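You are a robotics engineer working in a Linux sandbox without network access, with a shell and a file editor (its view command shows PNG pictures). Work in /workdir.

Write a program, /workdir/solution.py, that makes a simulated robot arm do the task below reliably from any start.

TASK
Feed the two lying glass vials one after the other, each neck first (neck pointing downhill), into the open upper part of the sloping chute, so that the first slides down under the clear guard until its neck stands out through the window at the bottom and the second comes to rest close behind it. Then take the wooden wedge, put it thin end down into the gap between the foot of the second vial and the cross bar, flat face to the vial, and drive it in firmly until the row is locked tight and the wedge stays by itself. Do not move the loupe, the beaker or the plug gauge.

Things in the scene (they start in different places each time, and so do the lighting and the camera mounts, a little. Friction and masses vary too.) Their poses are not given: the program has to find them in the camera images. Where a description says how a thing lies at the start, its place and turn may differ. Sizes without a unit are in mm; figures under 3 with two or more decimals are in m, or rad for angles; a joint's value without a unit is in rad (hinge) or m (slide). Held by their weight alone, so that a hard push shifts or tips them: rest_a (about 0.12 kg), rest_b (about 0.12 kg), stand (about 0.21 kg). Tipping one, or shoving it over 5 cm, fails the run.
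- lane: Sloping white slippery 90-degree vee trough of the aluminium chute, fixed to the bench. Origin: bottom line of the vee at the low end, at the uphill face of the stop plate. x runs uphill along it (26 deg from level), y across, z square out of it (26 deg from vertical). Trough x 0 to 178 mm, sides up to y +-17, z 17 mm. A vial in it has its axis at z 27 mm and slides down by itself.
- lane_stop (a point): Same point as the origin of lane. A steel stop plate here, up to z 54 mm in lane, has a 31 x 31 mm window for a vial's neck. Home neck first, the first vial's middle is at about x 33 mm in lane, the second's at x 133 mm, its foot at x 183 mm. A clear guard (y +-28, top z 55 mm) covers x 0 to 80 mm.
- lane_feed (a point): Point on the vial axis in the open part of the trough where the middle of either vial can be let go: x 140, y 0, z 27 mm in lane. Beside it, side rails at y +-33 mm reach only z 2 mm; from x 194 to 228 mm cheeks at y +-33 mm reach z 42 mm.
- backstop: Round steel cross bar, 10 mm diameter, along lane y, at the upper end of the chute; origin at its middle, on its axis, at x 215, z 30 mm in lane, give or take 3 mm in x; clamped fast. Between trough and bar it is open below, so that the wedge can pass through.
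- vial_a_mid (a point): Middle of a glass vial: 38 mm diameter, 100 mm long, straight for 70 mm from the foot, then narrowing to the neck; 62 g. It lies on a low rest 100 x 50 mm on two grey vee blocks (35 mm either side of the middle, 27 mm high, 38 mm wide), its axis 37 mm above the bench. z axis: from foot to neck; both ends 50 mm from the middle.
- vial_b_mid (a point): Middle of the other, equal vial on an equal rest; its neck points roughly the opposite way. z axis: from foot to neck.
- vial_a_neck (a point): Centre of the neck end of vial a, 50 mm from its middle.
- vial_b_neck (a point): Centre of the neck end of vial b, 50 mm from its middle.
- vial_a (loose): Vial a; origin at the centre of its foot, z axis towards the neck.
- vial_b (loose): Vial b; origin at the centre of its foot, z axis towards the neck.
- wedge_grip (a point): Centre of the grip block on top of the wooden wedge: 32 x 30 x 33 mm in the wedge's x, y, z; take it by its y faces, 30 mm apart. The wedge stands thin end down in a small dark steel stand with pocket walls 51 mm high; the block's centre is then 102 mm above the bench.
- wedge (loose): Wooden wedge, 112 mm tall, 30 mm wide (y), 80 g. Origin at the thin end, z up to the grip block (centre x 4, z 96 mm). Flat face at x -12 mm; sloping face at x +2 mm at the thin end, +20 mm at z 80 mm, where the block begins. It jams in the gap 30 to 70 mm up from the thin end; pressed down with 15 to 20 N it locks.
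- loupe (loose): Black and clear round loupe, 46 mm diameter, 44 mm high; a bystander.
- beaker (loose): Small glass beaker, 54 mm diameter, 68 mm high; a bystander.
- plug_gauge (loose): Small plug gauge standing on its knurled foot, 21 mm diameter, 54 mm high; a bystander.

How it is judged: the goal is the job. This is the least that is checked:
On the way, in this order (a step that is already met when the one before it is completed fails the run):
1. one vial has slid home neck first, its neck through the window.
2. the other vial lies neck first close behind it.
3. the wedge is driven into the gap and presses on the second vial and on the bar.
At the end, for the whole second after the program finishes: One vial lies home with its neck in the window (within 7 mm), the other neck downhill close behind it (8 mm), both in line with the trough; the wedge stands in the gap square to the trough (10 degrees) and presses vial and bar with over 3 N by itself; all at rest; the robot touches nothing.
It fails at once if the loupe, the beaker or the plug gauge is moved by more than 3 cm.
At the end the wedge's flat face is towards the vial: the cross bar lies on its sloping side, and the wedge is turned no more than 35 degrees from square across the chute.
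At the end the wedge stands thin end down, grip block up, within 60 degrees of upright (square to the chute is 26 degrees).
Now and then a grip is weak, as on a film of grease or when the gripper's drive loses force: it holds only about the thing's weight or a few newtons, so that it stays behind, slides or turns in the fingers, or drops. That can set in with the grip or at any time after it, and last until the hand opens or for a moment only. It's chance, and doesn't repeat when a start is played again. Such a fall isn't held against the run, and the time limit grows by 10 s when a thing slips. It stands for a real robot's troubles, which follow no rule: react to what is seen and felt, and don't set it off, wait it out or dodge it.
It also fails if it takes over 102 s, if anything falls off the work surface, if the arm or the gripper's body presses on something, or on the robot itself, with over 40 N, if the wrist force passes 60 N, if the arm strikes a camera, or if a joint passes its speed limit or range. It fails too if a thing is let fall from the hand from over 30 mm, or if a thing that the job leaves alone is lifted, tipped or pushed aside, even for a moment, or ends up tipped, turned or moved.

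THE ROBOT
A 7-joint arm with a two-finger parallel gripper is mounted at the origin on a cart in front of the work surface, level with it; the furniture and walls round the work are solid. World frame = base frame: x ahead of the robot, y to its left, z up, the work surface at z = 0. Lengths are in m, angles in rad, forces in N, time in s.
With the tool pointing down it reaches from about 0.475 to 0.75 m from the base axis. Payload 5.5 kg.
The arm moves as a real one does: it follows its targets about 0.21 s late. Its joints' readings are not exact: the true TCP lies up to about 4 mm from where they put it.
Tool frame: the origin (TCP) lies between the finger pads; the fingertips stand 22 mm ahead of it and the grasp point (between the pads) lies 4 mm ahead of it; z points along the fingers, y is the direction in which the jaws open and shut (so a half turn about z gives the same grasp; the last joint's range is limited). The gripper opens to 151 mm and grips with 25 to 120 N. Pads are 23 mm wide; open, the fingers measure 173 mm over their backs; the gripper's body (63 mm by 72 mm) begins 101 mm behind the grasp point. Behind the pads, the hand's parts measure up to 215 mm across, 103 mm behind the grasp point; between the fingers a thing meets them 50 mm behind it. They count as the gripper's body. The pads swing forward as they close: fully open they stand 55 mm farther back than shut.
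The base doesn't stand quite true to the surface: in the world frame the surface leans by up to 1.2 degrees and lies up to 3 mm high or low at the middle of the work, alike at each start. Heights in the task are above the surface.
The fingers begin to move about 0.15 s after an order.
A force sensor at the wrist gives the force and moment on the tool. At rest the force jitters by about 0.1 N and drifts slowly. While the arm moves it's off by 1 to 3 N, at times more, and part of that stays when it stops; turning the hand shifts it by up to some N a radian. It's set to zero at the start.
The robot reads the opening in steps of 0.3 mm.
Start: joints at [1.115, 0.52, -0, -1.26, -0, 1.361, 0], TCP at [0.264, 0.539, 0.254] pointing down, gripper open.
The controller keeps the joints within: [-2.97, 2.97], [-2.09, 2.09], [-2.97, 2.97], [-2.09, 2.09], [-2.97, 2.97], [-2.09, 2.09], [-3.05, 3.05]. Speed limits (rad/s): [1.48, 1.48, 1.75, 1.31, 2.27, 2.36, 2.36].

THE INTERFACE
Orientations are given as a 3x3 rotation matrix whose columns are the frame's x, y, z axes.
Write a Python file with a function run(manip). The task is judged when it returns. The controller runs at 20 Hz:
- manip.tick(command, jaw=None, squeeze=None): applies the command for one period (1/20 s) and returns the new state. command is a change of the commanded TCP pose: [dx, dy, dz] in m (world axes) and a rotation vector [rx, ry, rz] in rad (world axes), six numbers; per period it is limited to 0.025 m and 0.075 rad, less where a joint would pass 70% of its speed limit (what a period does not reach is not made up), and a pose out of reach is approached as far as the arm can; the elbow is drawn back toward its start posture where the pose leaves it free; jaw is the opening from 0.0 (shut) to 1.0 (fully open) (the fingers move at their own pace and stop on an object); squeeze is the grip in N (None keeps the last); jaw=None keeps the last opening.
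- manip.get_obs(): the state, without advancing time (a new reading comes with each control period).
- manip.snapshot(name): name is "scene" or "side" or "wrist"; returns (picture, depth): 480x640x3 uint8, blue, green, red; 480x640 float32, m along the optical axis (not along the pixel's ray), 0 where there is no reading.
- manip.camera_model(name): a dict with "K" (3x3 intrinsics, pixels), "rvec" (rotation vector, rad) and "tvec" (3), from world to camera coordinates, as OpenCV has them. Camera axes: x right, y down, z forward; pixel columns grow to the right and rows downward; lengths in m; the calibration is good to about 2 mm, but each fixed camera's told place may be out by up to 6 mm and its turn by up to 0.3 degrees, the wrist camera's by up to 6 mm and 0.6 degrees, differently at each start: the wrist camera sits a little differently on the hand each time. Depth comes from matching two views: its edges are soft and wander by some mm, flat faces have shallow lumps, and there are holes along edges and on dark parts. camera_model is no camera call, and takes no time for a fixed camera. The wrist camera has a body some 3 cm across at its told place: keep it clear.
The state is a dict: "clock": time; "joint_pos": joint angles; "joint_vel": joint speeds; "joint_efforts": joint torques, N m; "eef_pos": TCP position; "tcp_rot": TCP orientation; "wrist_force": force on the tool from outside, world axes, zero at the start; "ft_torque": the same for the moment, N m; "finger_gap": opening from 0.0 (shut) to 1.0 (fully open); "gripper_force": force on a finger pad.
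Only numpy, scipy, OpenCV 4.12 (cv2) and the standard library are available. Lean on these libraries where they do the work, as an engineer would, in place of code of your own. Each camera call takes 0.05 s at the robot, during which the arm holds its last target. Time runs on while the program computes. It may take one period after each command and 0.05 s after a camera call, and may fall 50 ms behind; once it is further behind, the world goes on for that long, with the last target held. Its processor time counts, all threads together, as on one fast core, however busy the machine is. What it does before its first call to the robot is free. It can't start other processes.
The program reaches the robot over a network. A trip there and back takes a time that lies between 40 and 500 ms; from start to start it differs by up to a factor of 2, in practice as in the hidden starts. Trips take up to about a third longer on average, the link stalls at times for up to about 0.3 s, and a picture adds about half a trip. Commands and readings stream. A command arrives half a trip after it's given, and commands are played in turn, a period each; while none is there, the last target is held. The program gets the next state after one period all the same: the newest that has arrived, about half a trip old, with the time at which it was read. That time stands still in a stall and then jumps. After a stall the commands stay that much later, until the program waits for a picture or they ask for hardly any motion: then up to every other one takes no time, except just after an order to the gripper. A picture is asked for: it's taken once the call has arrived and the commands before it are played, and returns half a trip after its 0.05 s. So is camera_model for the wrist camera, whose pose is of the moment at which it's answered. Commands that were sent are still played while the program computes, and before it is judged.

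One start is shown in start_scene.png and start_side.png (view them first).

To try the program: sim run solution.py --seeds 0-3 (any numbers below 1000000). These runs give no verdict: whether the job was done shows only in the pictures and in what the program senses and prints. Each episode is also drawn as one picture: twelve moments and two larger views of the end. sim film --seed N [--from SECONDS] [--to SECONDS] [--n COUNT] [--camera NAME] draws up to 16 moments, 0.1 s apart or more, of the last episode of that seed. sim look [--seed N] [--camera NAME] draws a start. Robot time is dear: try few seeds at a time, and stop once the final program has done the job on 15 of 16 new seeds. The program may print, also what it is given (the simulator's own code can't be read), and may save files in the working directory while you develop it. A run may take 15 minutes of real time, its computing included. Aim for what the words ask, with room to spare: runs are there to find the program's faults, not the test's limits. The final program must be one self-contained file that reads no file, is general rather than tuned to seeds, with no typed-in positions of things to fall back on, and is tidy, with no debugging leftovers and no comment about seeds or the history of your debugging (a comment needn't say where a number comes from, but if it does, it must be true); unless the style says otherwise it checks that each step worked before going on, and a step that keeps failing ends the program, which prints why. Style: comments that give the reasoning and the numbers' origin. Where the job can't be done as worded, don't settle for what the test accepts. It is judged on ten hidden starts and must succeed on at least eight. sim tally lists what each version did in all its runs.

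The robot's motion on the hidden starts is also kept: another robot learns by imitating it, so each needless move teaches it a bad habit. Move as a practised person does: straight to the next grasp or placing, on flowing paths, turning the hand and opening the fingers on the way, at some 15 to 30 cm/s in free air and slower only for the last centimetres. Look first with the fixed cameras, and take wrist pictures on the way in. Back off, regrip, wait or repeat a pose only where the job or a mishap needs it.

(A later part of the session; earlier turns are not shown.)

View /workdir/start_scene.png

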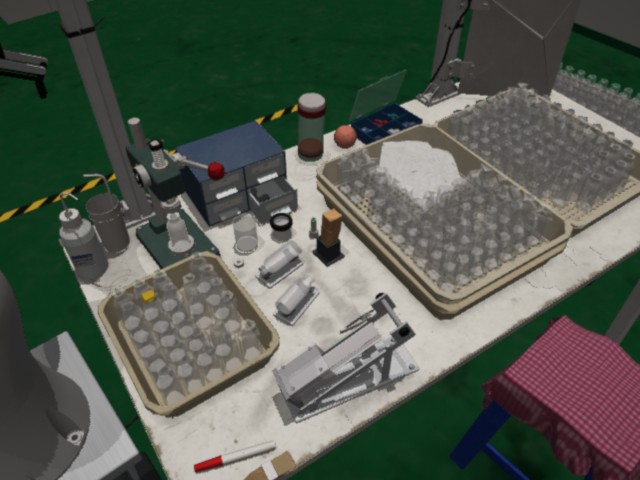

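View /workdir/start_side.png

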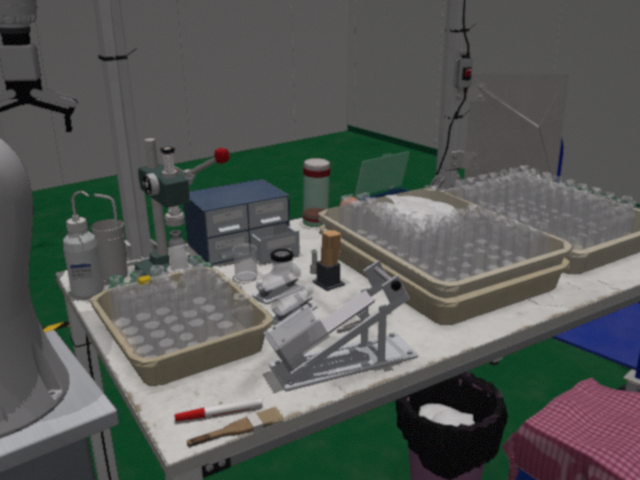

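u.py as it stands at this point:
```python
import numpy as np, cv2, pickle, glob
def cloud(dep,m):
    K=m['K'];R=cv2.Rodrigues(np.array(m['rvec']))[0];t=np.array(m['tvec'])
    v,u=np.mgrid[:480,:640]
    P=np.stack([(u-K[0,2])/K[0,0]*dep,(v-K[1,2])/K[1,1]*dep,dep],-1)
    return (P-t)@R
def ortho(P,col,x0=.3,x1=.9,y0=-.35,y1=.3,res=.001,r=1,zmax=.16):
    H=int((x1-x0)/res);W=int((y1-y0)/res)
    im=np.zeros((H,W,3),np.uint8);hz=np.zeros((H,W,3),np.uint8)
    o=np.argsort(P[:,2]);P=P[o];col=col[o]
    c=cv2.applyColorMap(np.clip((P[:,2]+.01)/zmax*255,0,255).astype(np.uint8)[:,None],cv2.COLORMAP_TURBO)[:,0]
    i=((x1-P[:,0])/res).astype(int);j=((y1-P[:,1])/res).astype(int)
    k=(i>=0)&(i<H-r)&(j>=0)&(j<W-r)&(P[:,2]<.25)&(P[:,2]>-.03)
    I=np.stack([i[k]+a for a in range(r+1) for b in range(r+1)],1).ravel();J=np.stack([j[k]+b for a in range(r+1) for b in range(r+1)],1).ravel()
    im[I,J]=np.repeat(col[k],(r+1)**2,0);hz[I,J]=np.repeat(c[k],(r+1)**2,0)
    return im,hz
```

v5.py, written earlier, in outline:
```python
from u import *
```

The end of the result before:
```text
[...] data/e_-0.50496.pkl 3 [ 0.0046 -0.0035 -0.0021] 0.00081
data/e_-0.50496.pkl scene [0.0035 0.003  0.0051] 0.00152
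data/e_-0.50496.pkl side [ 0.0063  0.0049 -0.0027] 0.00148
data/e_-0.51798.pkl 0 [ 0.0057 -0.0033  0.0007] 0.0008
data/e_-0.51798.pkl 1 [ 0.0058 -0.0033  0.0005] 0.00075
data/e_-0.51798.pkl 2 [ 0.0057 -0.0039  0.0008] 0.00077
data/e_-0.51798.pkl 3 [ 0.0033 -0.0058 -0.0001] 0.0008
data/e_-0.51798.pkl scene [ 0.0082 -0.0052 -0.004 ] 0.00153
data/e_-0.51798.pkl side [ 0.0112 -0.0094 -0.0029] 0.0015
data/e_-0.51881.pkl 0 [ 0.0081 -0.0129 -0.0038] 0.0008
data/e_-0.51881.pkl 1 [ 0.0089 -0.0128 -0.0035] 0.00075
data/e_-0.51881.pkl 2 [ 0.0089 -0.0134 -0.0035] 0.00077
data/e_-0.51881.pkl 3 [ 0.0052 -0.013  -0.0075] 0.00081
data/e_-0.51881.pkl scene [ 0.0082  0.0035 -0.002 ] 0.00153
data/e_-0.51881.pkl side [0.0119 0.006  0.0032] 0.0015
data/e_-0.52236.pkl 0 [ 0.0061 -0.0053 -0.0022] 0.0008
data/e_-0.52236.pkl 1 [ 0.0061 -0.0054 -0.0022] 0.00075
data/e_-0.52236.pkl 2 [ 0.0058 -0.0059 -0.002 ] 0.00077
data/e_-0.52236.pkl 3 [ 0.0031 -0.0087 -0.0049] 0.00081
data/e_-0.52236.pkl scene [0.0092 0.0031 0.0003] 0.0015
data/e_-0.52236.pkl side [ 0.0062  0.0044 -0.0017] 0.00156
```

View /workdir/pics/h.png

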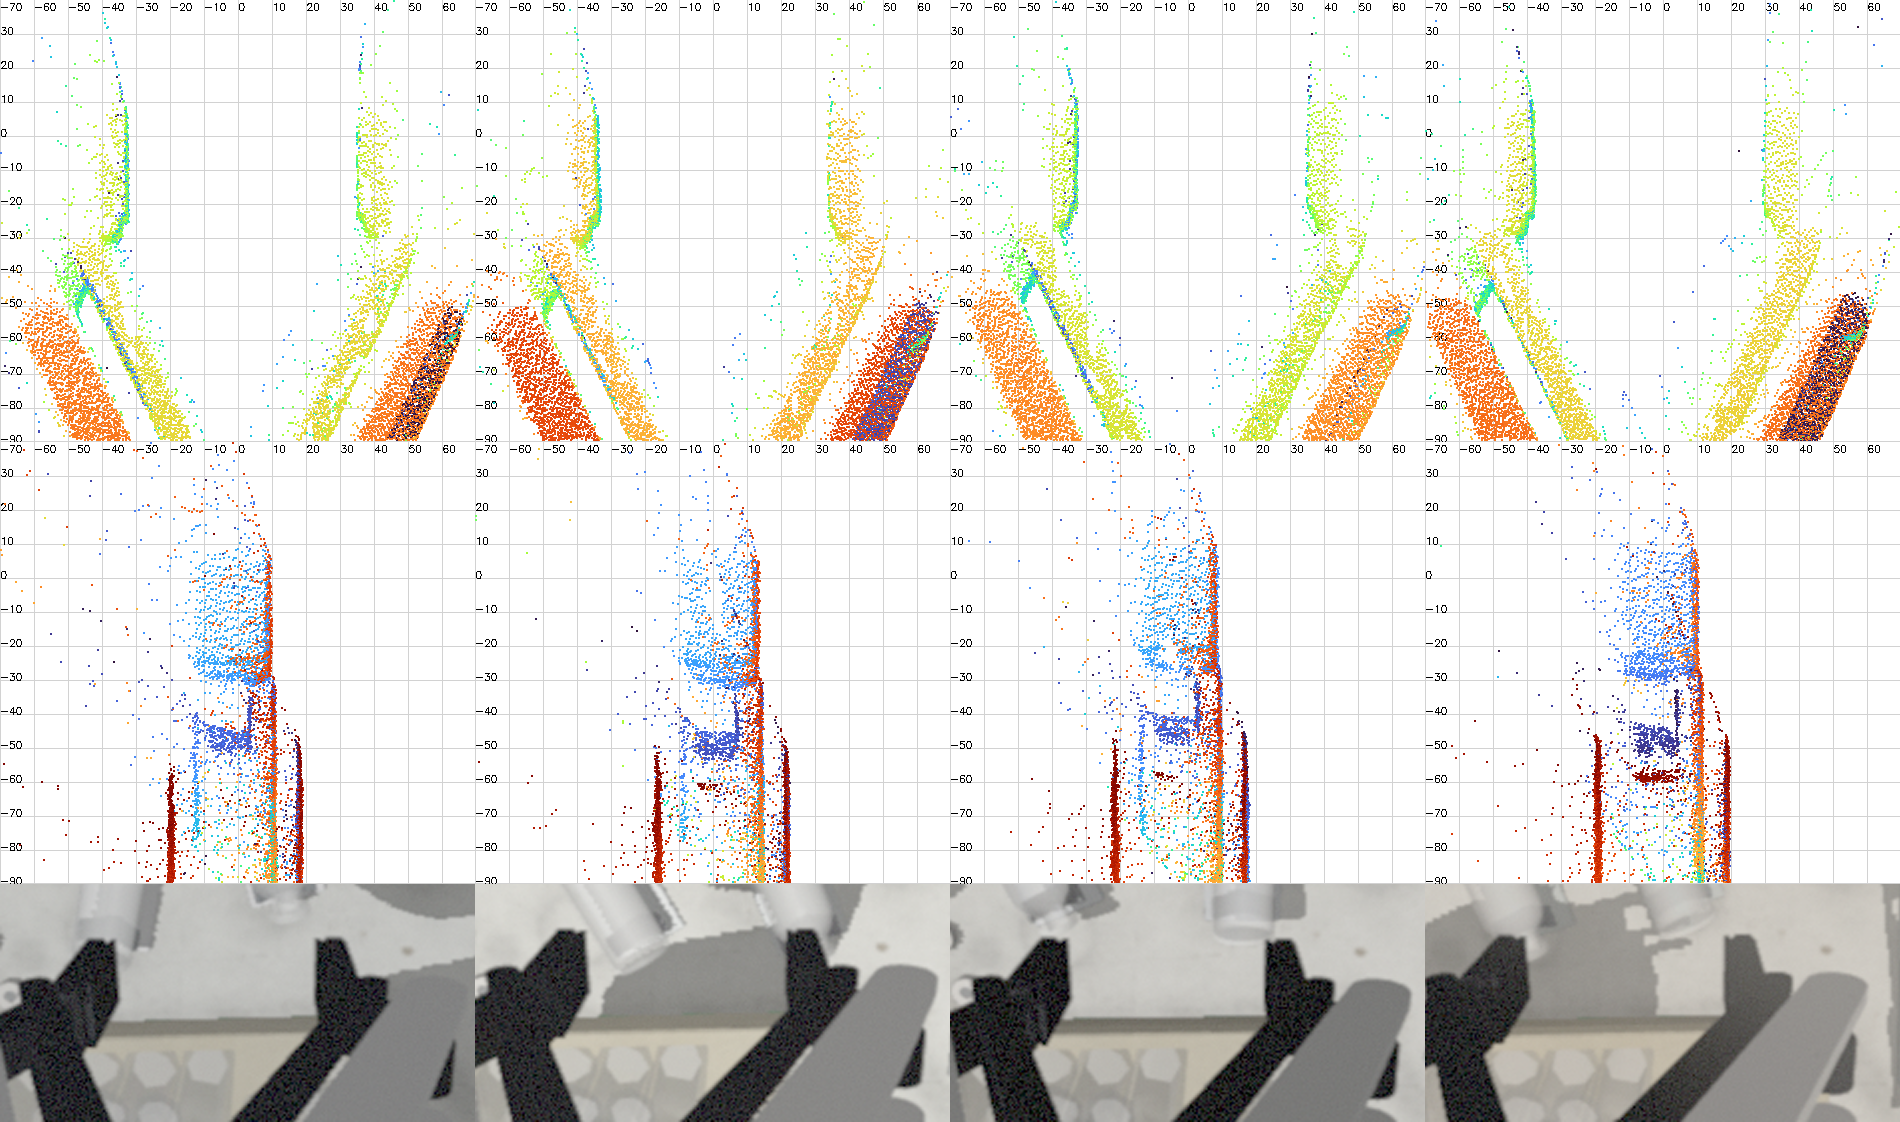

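```bash
cd /workdir; cat > v6.py <<'E'
from u import *
from v5 import plot
from scipy.spatial.transform import Rotation as Ro
from scipy.optimize import least_squares
fs=sorted(glob.glob('data/e_*.pkl'))
d=pickle.load(open(fs[0],'rb'))
def cl(v):
    im,dep,m,o=v;P=cloud(dep,m)[dep>0];T=(P-o['eef_pos'])@o['tcp_rot'];return P[T[:,2]>.03]
P3=cl(d['views'][3]);P0=cl(d['views'][0]);P4=cl(d['views'][4])
def sd(L):
    v=(L[:,2]-abs(L[:,1]))/2**.5;v=np.where((abs(L[:,1])<.015)&(L[:,0]>.09)&(L[:,0]<.175),v,1)
    b=np.hypot(L[:,0]-.215,L[:,2]-.03)-.005;b=np.where(abs(L[:,1])<.028,b,1)
    g=np.where((abs(L[:,1])<.026)&(L[:,0]>0)&(L[:,0]<.078),L[:,2]-.055,1)
    A=np.stack([v,b,g]);return A[abs(A).argmin(0),np.arange(len(L))]
def toL(P,p): return (P-p[:3])@Ro.from_euler('ZY',[p[3],-np.radians(26)]).as_matrix()
def fit(P,p):
  for t in(.015,.008,.004,.003):
    Q=P[abs(sd(toL(P,p)))<t]
    p=least_squares(lambda p:np.clip(sd(toL(Q,p)),-t*1.5,t*1.5),p,loss='soft_l1',f_scale=.001,x_scale=[1,1,1,10]).x
  print(p,len(Q));return p
p=fit(P3,np.array([.40,-.268,.03,-.27]))
L=toL(P3,p);L0=toL(P0,fit(P0,p))
a=np.vstack([plot(X,0,1,2,(-.04,.26),(-.06,.06),(-.02,.06),3200) for X in (L,L0)])
b=np.vstack([plot(X,0,2,1,(-.04,.26),(-.05,.07),(-.06,.06),3200) for X in (L,L0)])
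c=np.hstack([plot(X,1,2,0,(-.06,.06),(-.03,.07),r,4000) for X,r in ((L,(.09,.15)),(L,(.15,.18)),(L,(.19,.24)),(L0,(0,.08)))])
cv2.imwrite('pics/h.png',np.vstack([np.hstack([a,b])[:,:1900],c[:,:1900]]))
# lag
lg=d['log'];t=np.array([l[2]['clock'] for l in lg]);pc=np.array([l[0] for l in lg]);pm=np.array([l[2]['eef_pos'] for l in lg])
for i in range(118,152):print(i,t[i],(pc[i,2]*1e3).round(1),(pm[i,2]*1e3).round(1),lg[i][2]['wrist_force'].round(1))
print([round(l[2]['finger_gap'],2) for l in lg[:30]])
E
python3 v6.py
cat > v7.py <<'E'
from u import *
from v5 import plot
cols=[]
for f in sorted(glob.glob('data/e_*.pkl')):
    d=pickle.load(open(f,'rb'));Ps=[]
    for i in(0,2):
        im,dep,m,o=d['views'][i];P=cloud(dep,m);h=cv2.cvtColor(im,cv2.COLOR_BGR2HSV)
        if i==0:
            k=(h[...,1]>80)&(h[...,0]<18)&(P[...,2]>.108)&(P[...,2]<.125)&(P[...,0]<.73)&(P[...,0]>.6);Q=P[k];print(np.median(h[k],0))
            (cx,cy),(w,hh),a=cv2.minAreaRect((Q[:,:2]*1000).astype(np.float32));a=np.radians((a+45)%90-45);print(cx,cy,w,hh,np.degrees(a),np.median(Q[:,2]))
        T=(P-o['eef_pos'])@o['tcp_rot']
        P=P[(dep>0)&(T[...,2]>.03)]-[cx/1e3,cy/1e3,0];c,s=np.cos(a),np.sin(a);Ps.append(P@np.array([[c,-s,0],[s,c,0],[0,0,1]]))
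    cols.append(np.vstack([plot(Ps[0],0,2,1,(-.055,.055),(-.01,.13),(-.035,.035),4000)[:555,:435],plot(Ps[1],0,1,2,(-.055,.055),(-.05,.05),(0,.125),4000)[:395,:435]]))
cv2.imwrite('pics/w.png',np.hstack(cols))
E
python3 v7.py
```

View /workdir/pics/h.png

View /workdir/pics/w.png

```text
[ 0.41279386 -0.27479749  0.02856117 -0.31707637] 2772
[ 0.41387193 -0.27515432  0.02720673 -0.31101247] 4456
118 6.6667 210.0 210.2 [ 0.3 -0.5 -0.1]
119 6.725 210.0 210.1 [ 0.6 -0.4  0.2]
120 7.1333 209.5 210.0 [ 0.1 -0.3 -0.1]
121 7.1833 208.0 210.0 [ 0.  -0.1  0.1]
122 7.2333 205.6 210.0 [ 0.3 -0.2  0.1]
123 7.2833 202.4 210.0 [ 0.4 -0.2  0.2]
124 7.325 198.3 209.8 [ 0.5 -0.3  0.5]
125 7.375 193.5 209.4 [ 0.7 -0.5  0.5]
126 7.4333 188.2 208.3 [ 0.2 -0.5  0.7]
127 7.475 182.4 207.0 [ 0.2 -0.5  0.6]
128 7.5167 176.3 205.2 [ 0.4 -0.7  0.8]
129 7.575 170.0 201.8 [ 0.5 -0.5  0.4]
130 7.625 163.7 198.1 [-0.  -0.6  0. ]
131 7.6667 157.6 194.6 [-0.1 -0.4  0. ]
132 7.7333 151.8 188.2 [0.1 0.  0.8]
133 7.7667 146.5 184.7 [ 0.  -0.3  0.5]
134 7.825 141.7 178.1 [ 0.5  0.  -0.1]
135 7.8833 137.6 171.3 [ 0.4 -0.2  0.8]
136 7.9333 134.4 165.5 [0.3 0.8 0.4]
137 7.9833 132.0 159.7 [-0.2 -0.5 -0.3]
138 8.0333 130.5 154.3 [ 0.2 -0.6 -0.6]
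139 8.075 130.0 150.0 [ 0.5  0.6 -0.5]
140 8.1333 130.0 144.6 [ 0.3 -0.3 -0.8]
141 8.1833 130.0 140.6 [ 0.3  0.3 -0.6]
142 8.2333 130.0 137.4 [ 0.4  0.2 -0.2]
143 8.2833 130.0 134.9 [ 0.5 -0.  -0.8]
144 8.3333 130.0 133.2 [ 0.5 -0.8 -0.4]
145 8.3833 130.0 132.1 [ 0.1 -0.  -0.2]
146 8.425 130.0 131.4 [ 0.4 -0.3 -0.3]
147 8.475 130.0 130.9 [ 0.3 -0.3  0.1]
148 8.5333 130.0 130.5 [ 0.3 -0.  -0. ]
149 8.575 130.0 130.4 [ 0.4 -0.4 -0.1]
150 8.9667 130.3 130.0 [ 0.2 -0.4  0.1]
151 9.025 131.2 130.0 [ 0.4 -0.3  0.1]
[1.0, 1.0, 1.0, 1.0, 1.0, 0.98, 0.95, 0.9, 0.86, 0.81, 0.75, 0.69, 0.6, 0.54, 0.49, 0.45, 0.45, 0.45, 0.45, 0.45, 0.45, 0.45, 0.45, 0.45, 0.45, 0.45, 0.45, 0.45, 0.45, 0.45]
[ 15. 106. 151.]
690.7504272460938 -13.449300765991211 34.171966552734375 31.735607147216797 13.726686477661133 0.1179917600155759
[ 17. 106. 199.]
688.7009887695312 -79.58221435546875 32.80638122558594 31.315767288208008 0.5998002886772156 0.11871525430439943
[ 16. 113. 178.]
672.3834838867188 -53.50971221923828 32.02232360839844 29.93590545654297 11.974501609802246 0.11448188351960055
[ 16. 115. 170.]
683.446533203125 3.6002864837646484 32.303871154785156 32.56779479980469 -8.657112121582031 0.11577160962883798
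```

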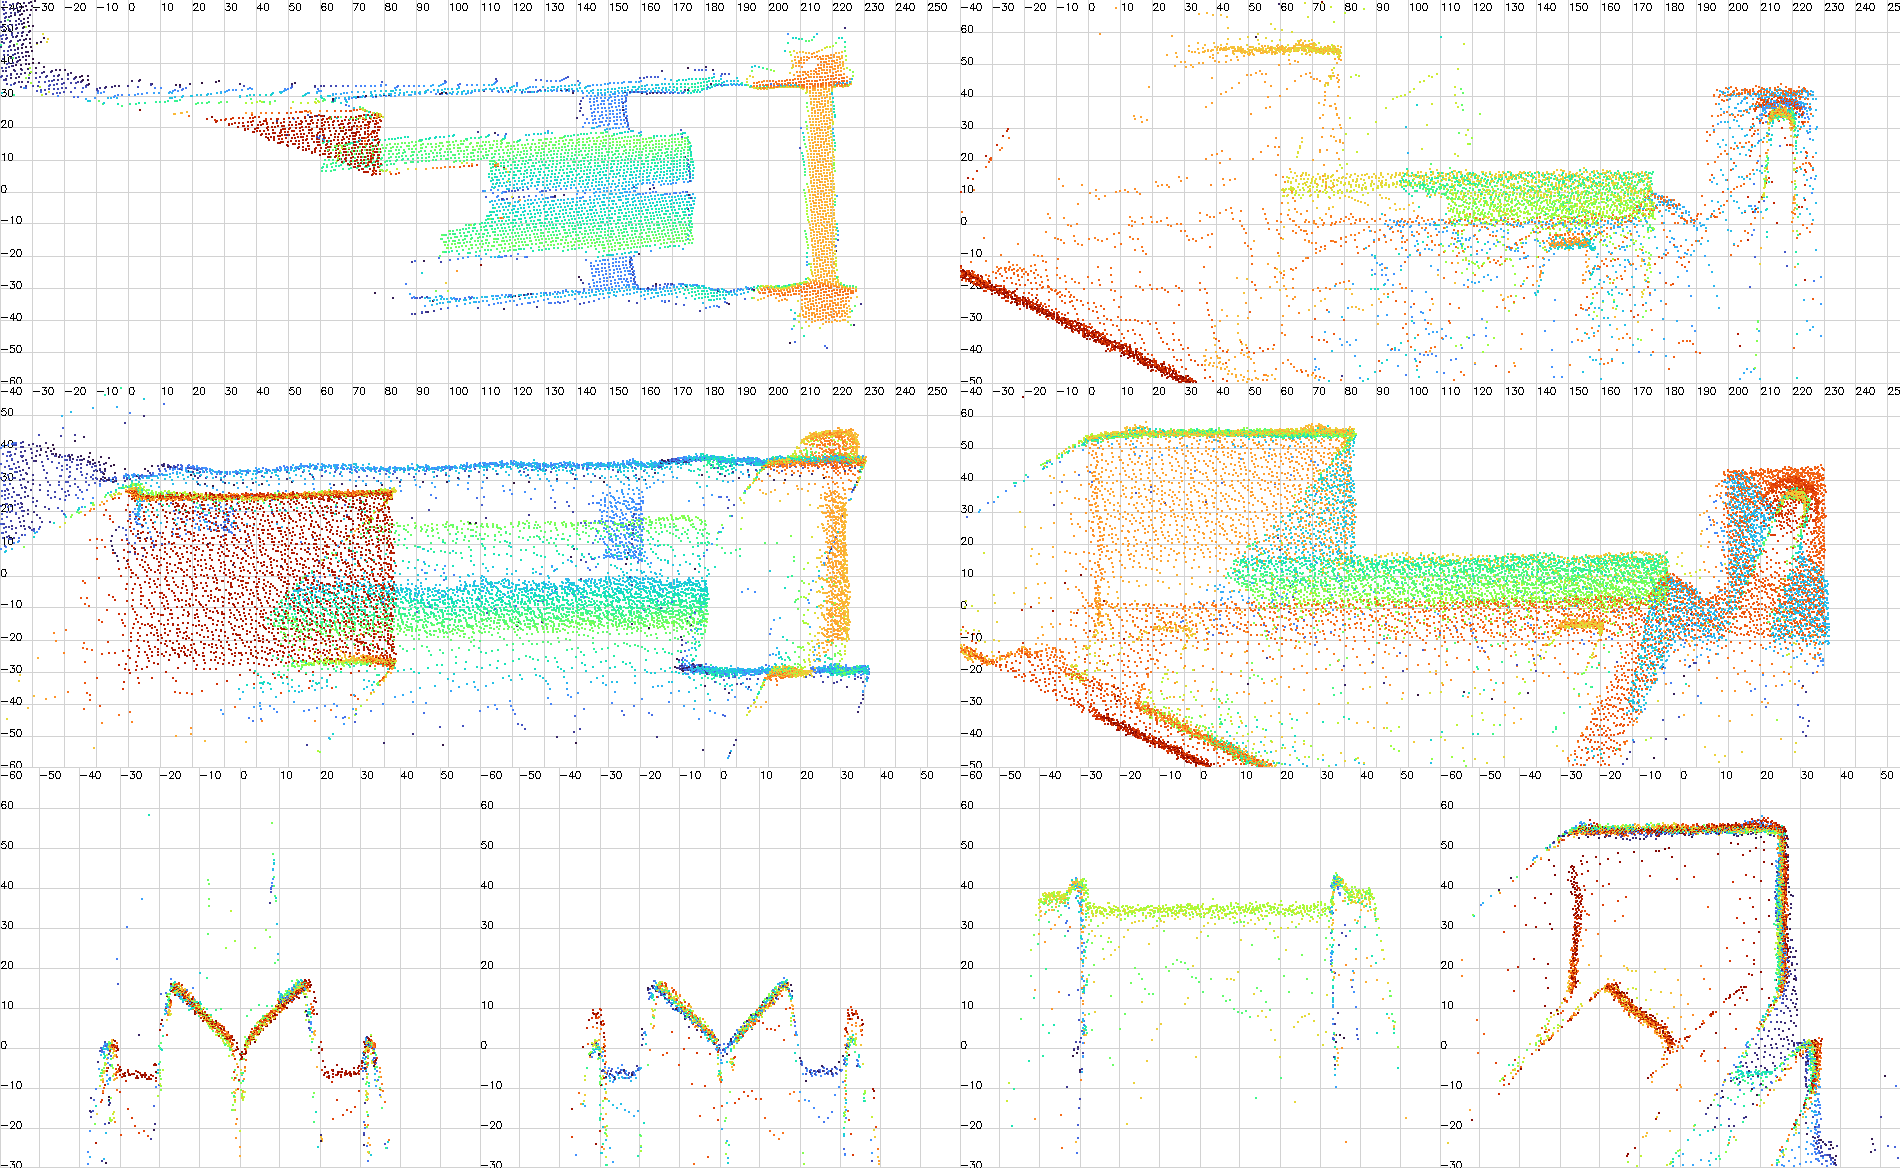

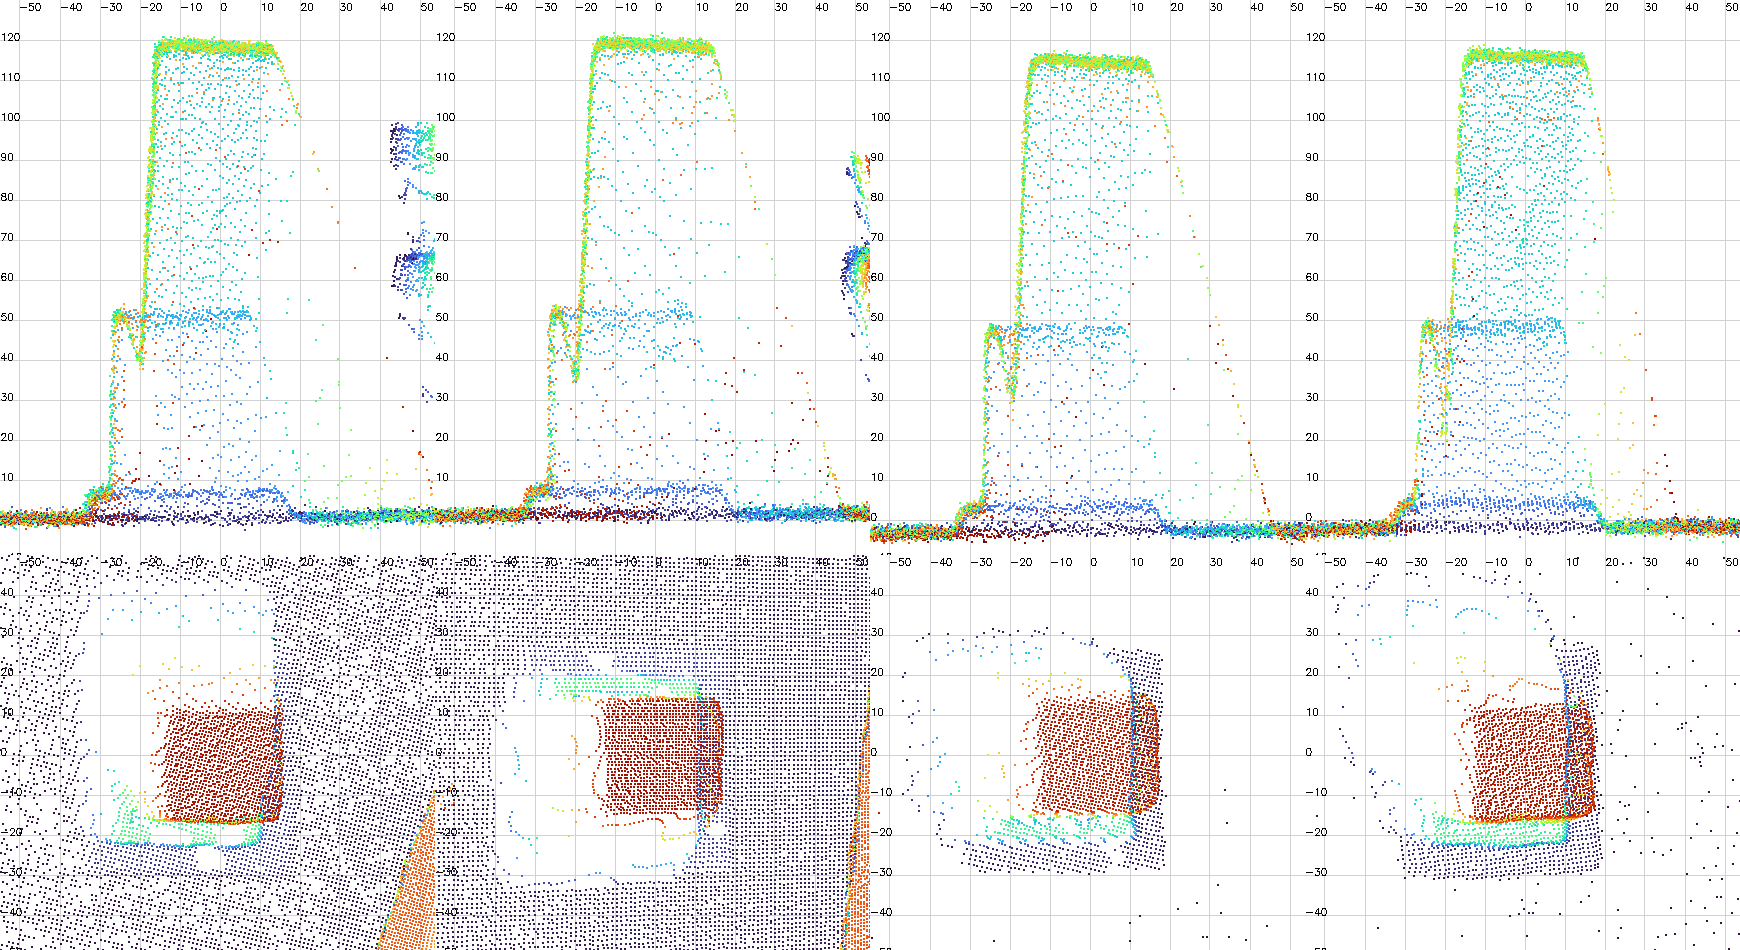

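```bash
cd /workdir; cat > v8.py <<'E'
from u import *
from v5 import plot
from scipy.optimize import least_squares
from scipy import ndimage as ni
out=[]
for f in sorted(glob.glob('data/e_*.pkl')):
    d=pickle.load(open(f,'rb'))
    for i in (0,1,2):
        im,dep,m,o=d['views'][i];P=cloud(dep,m)[dep>0];T=(P-o['eef_pos'])@o['tcp_rot']
        k=(T[:,2]>-.095)&(T[:,2]<-.06)&(T[:,0]>.012)&(T[:,0]<.03)&(abs(T[:,1])>.025)&(abs(T[:,1])<.08);Q=T[k]
        x0=np.median(Q[:,0]);Q=Q[abs(Q[:,0]-x0)<.0015]
        ys=[]
        for s in(-1,1):
            A=Q[Q[:,1]*s>0];u=A[:,1]*s-.46*(A[:,2]+.075);ys.append(np.percentile(u,[3,97]))
        ys=np.array(ys)*1e3
        pad=T[(T[:,2]>-.018)&(T[:,2]<.005)&(abs(T[:,1])<.055)&(abs(T[:,0])<.02)]
        print(f,i,'x %.2f'%(x0*1e3),ys.round(1).ravel(),'y %.2f spread %.2f'%((ys[1].mean()-ys[0].mean())/2,ys.mean()),'pad',(np.array([np.percentile(pad[pad[:,1]<0,1],90),np.percentile(pad[pad[:,1]>0,1],3)])*1e3).round(1),np.polyfit(A[:,2],A[:,1],1)[0].round(2))
    im,dep,m,o=d['views'][0];P=cloud(dep,m);T=(P-o['eef_pos'])@o['tcp_rot']
    k=(T[...,2]>.05)&(P[...,2]>.03)&(P[...,2]<.065)&(P[...,0]>.48)&(P[...,0]<.635)&(P[...,1]>-.15)&(P[...,1]<.06)
    lab,n=ni.label(k)
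    for j in range(1,n+1):
        Q=P[lab==j]
        if len(Q)<1500: continue
        c=Q.mean(0);a=np.linalg.svd(Q-c,full_matrices=False)[2][0];y=np.arctan2(a[1],a[0])
        def L(p,Q): c_,s=np.cos(p[3]),np.sin(p[3]);return (Q-p[:3])@np.array([[c_,-s,0],[s,c_,0],[0,0,1]])
        Qm=Q[abs((Q-c)@a)<.022]
        p=least_squares(lambda p:np.r_[np.hypot(*L(p,Qm)[:,1:].T)-.019,(p[:3]-c)@a],[c[0],c[1],.037,y],loss='cauchy',f_scale=.001).x
        X=L(p,P[(T[...,2]>.05)]);Y=X[(X[:,2]>-.005)]
        out.append(np.vstack([plot(np.c_[Y[:,0],np.hypot(Y[:,1],Y[:,2]),Y[:,2]],0,1,2,(-.07,.07),(0,.03),(-.005,.02),4400)[:130,:610],plot(X,0,2,1,(-.07,.07),(-.04,.025),(-.03,.03),4400)[:280,:610]]))
cv2.imwrite('pics/h.png',np.vstack([np.hstack(out[:3]),np.hstack(out[3:6])]))
E
python3 v8.py
```

View /workdir/pics/h.png

```text
data/e_-0.50496.pkl 0 x 17.91 [39.2 54.4 42.4 58.5] y 1.83 spread 48.64 pad [-32.5  34.8] 0.47
data/e_-0.50496.pkl 1 x 17.95 [39.1 54.6 42.5 58.6] y 1.84 spread 48.69 pad [-32.5  34.9] 0.47
data/e_-0.50496.pkl 2 x 17.94 [39.1 54.5 42.3 58.6] y 1.83 spread 48.63 pad [-32.5  34.7] 0.46
data/e_-0.51798.pkl 0 x 21.45 [41.1 56.4 41.1 57.3] y 0.21 spread 48.96 pad [-33.9  33.7] 0.46
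data/e_-0.51798.pkl 1 x 21.39 [41.1 56.3 40.9 57.1] y 0.16 spread 48.84 pad [-33.9  33.6] 0.46
data/e_-0.51798.pkl 2 x 21.49 [41.1 56.6 40.9 57.2] y 0.09 spread 48.95 pad [-33.9  33.7] 0.47
data/e_-0.51881.pkl 0 x 16.68 [38.7 54.2 40.2 56.3] y 0.89 spread 47.34 pad [-32.9  34.7] 0.49
data/e_-0.51881.pkl 1 x 16.68 [38.7 54.3 40.1 56.4] y 0.86 spread 47.38 pad [-32.7  34.7] 0.47
data/e_-0.51881.pkl 2 x 16.75 [38.8 54.3 40.2 56.4] y 0.87 spread 47.43 pad [-32.9  34.4] 0.47
data/e_-0.52236.pkl 0 x 18.59 [44.5 59.9 35.6 52.3] y -4.11 spread 48.07 pad [-37.9  29.4] 0.48
data/e_-0.52236.pkl 1 x 18.60 [44.6 59.9 35.7 52.2] y -4.13 spread 48.08 pad [-38.1  29.1] 0.47
data/e_-0.52236.pkl 2 x 18.58 [44.4 59.9 35.6 52.3] y -4.09 spread 48.06 pad [-38.3  29.4] 0.48
```

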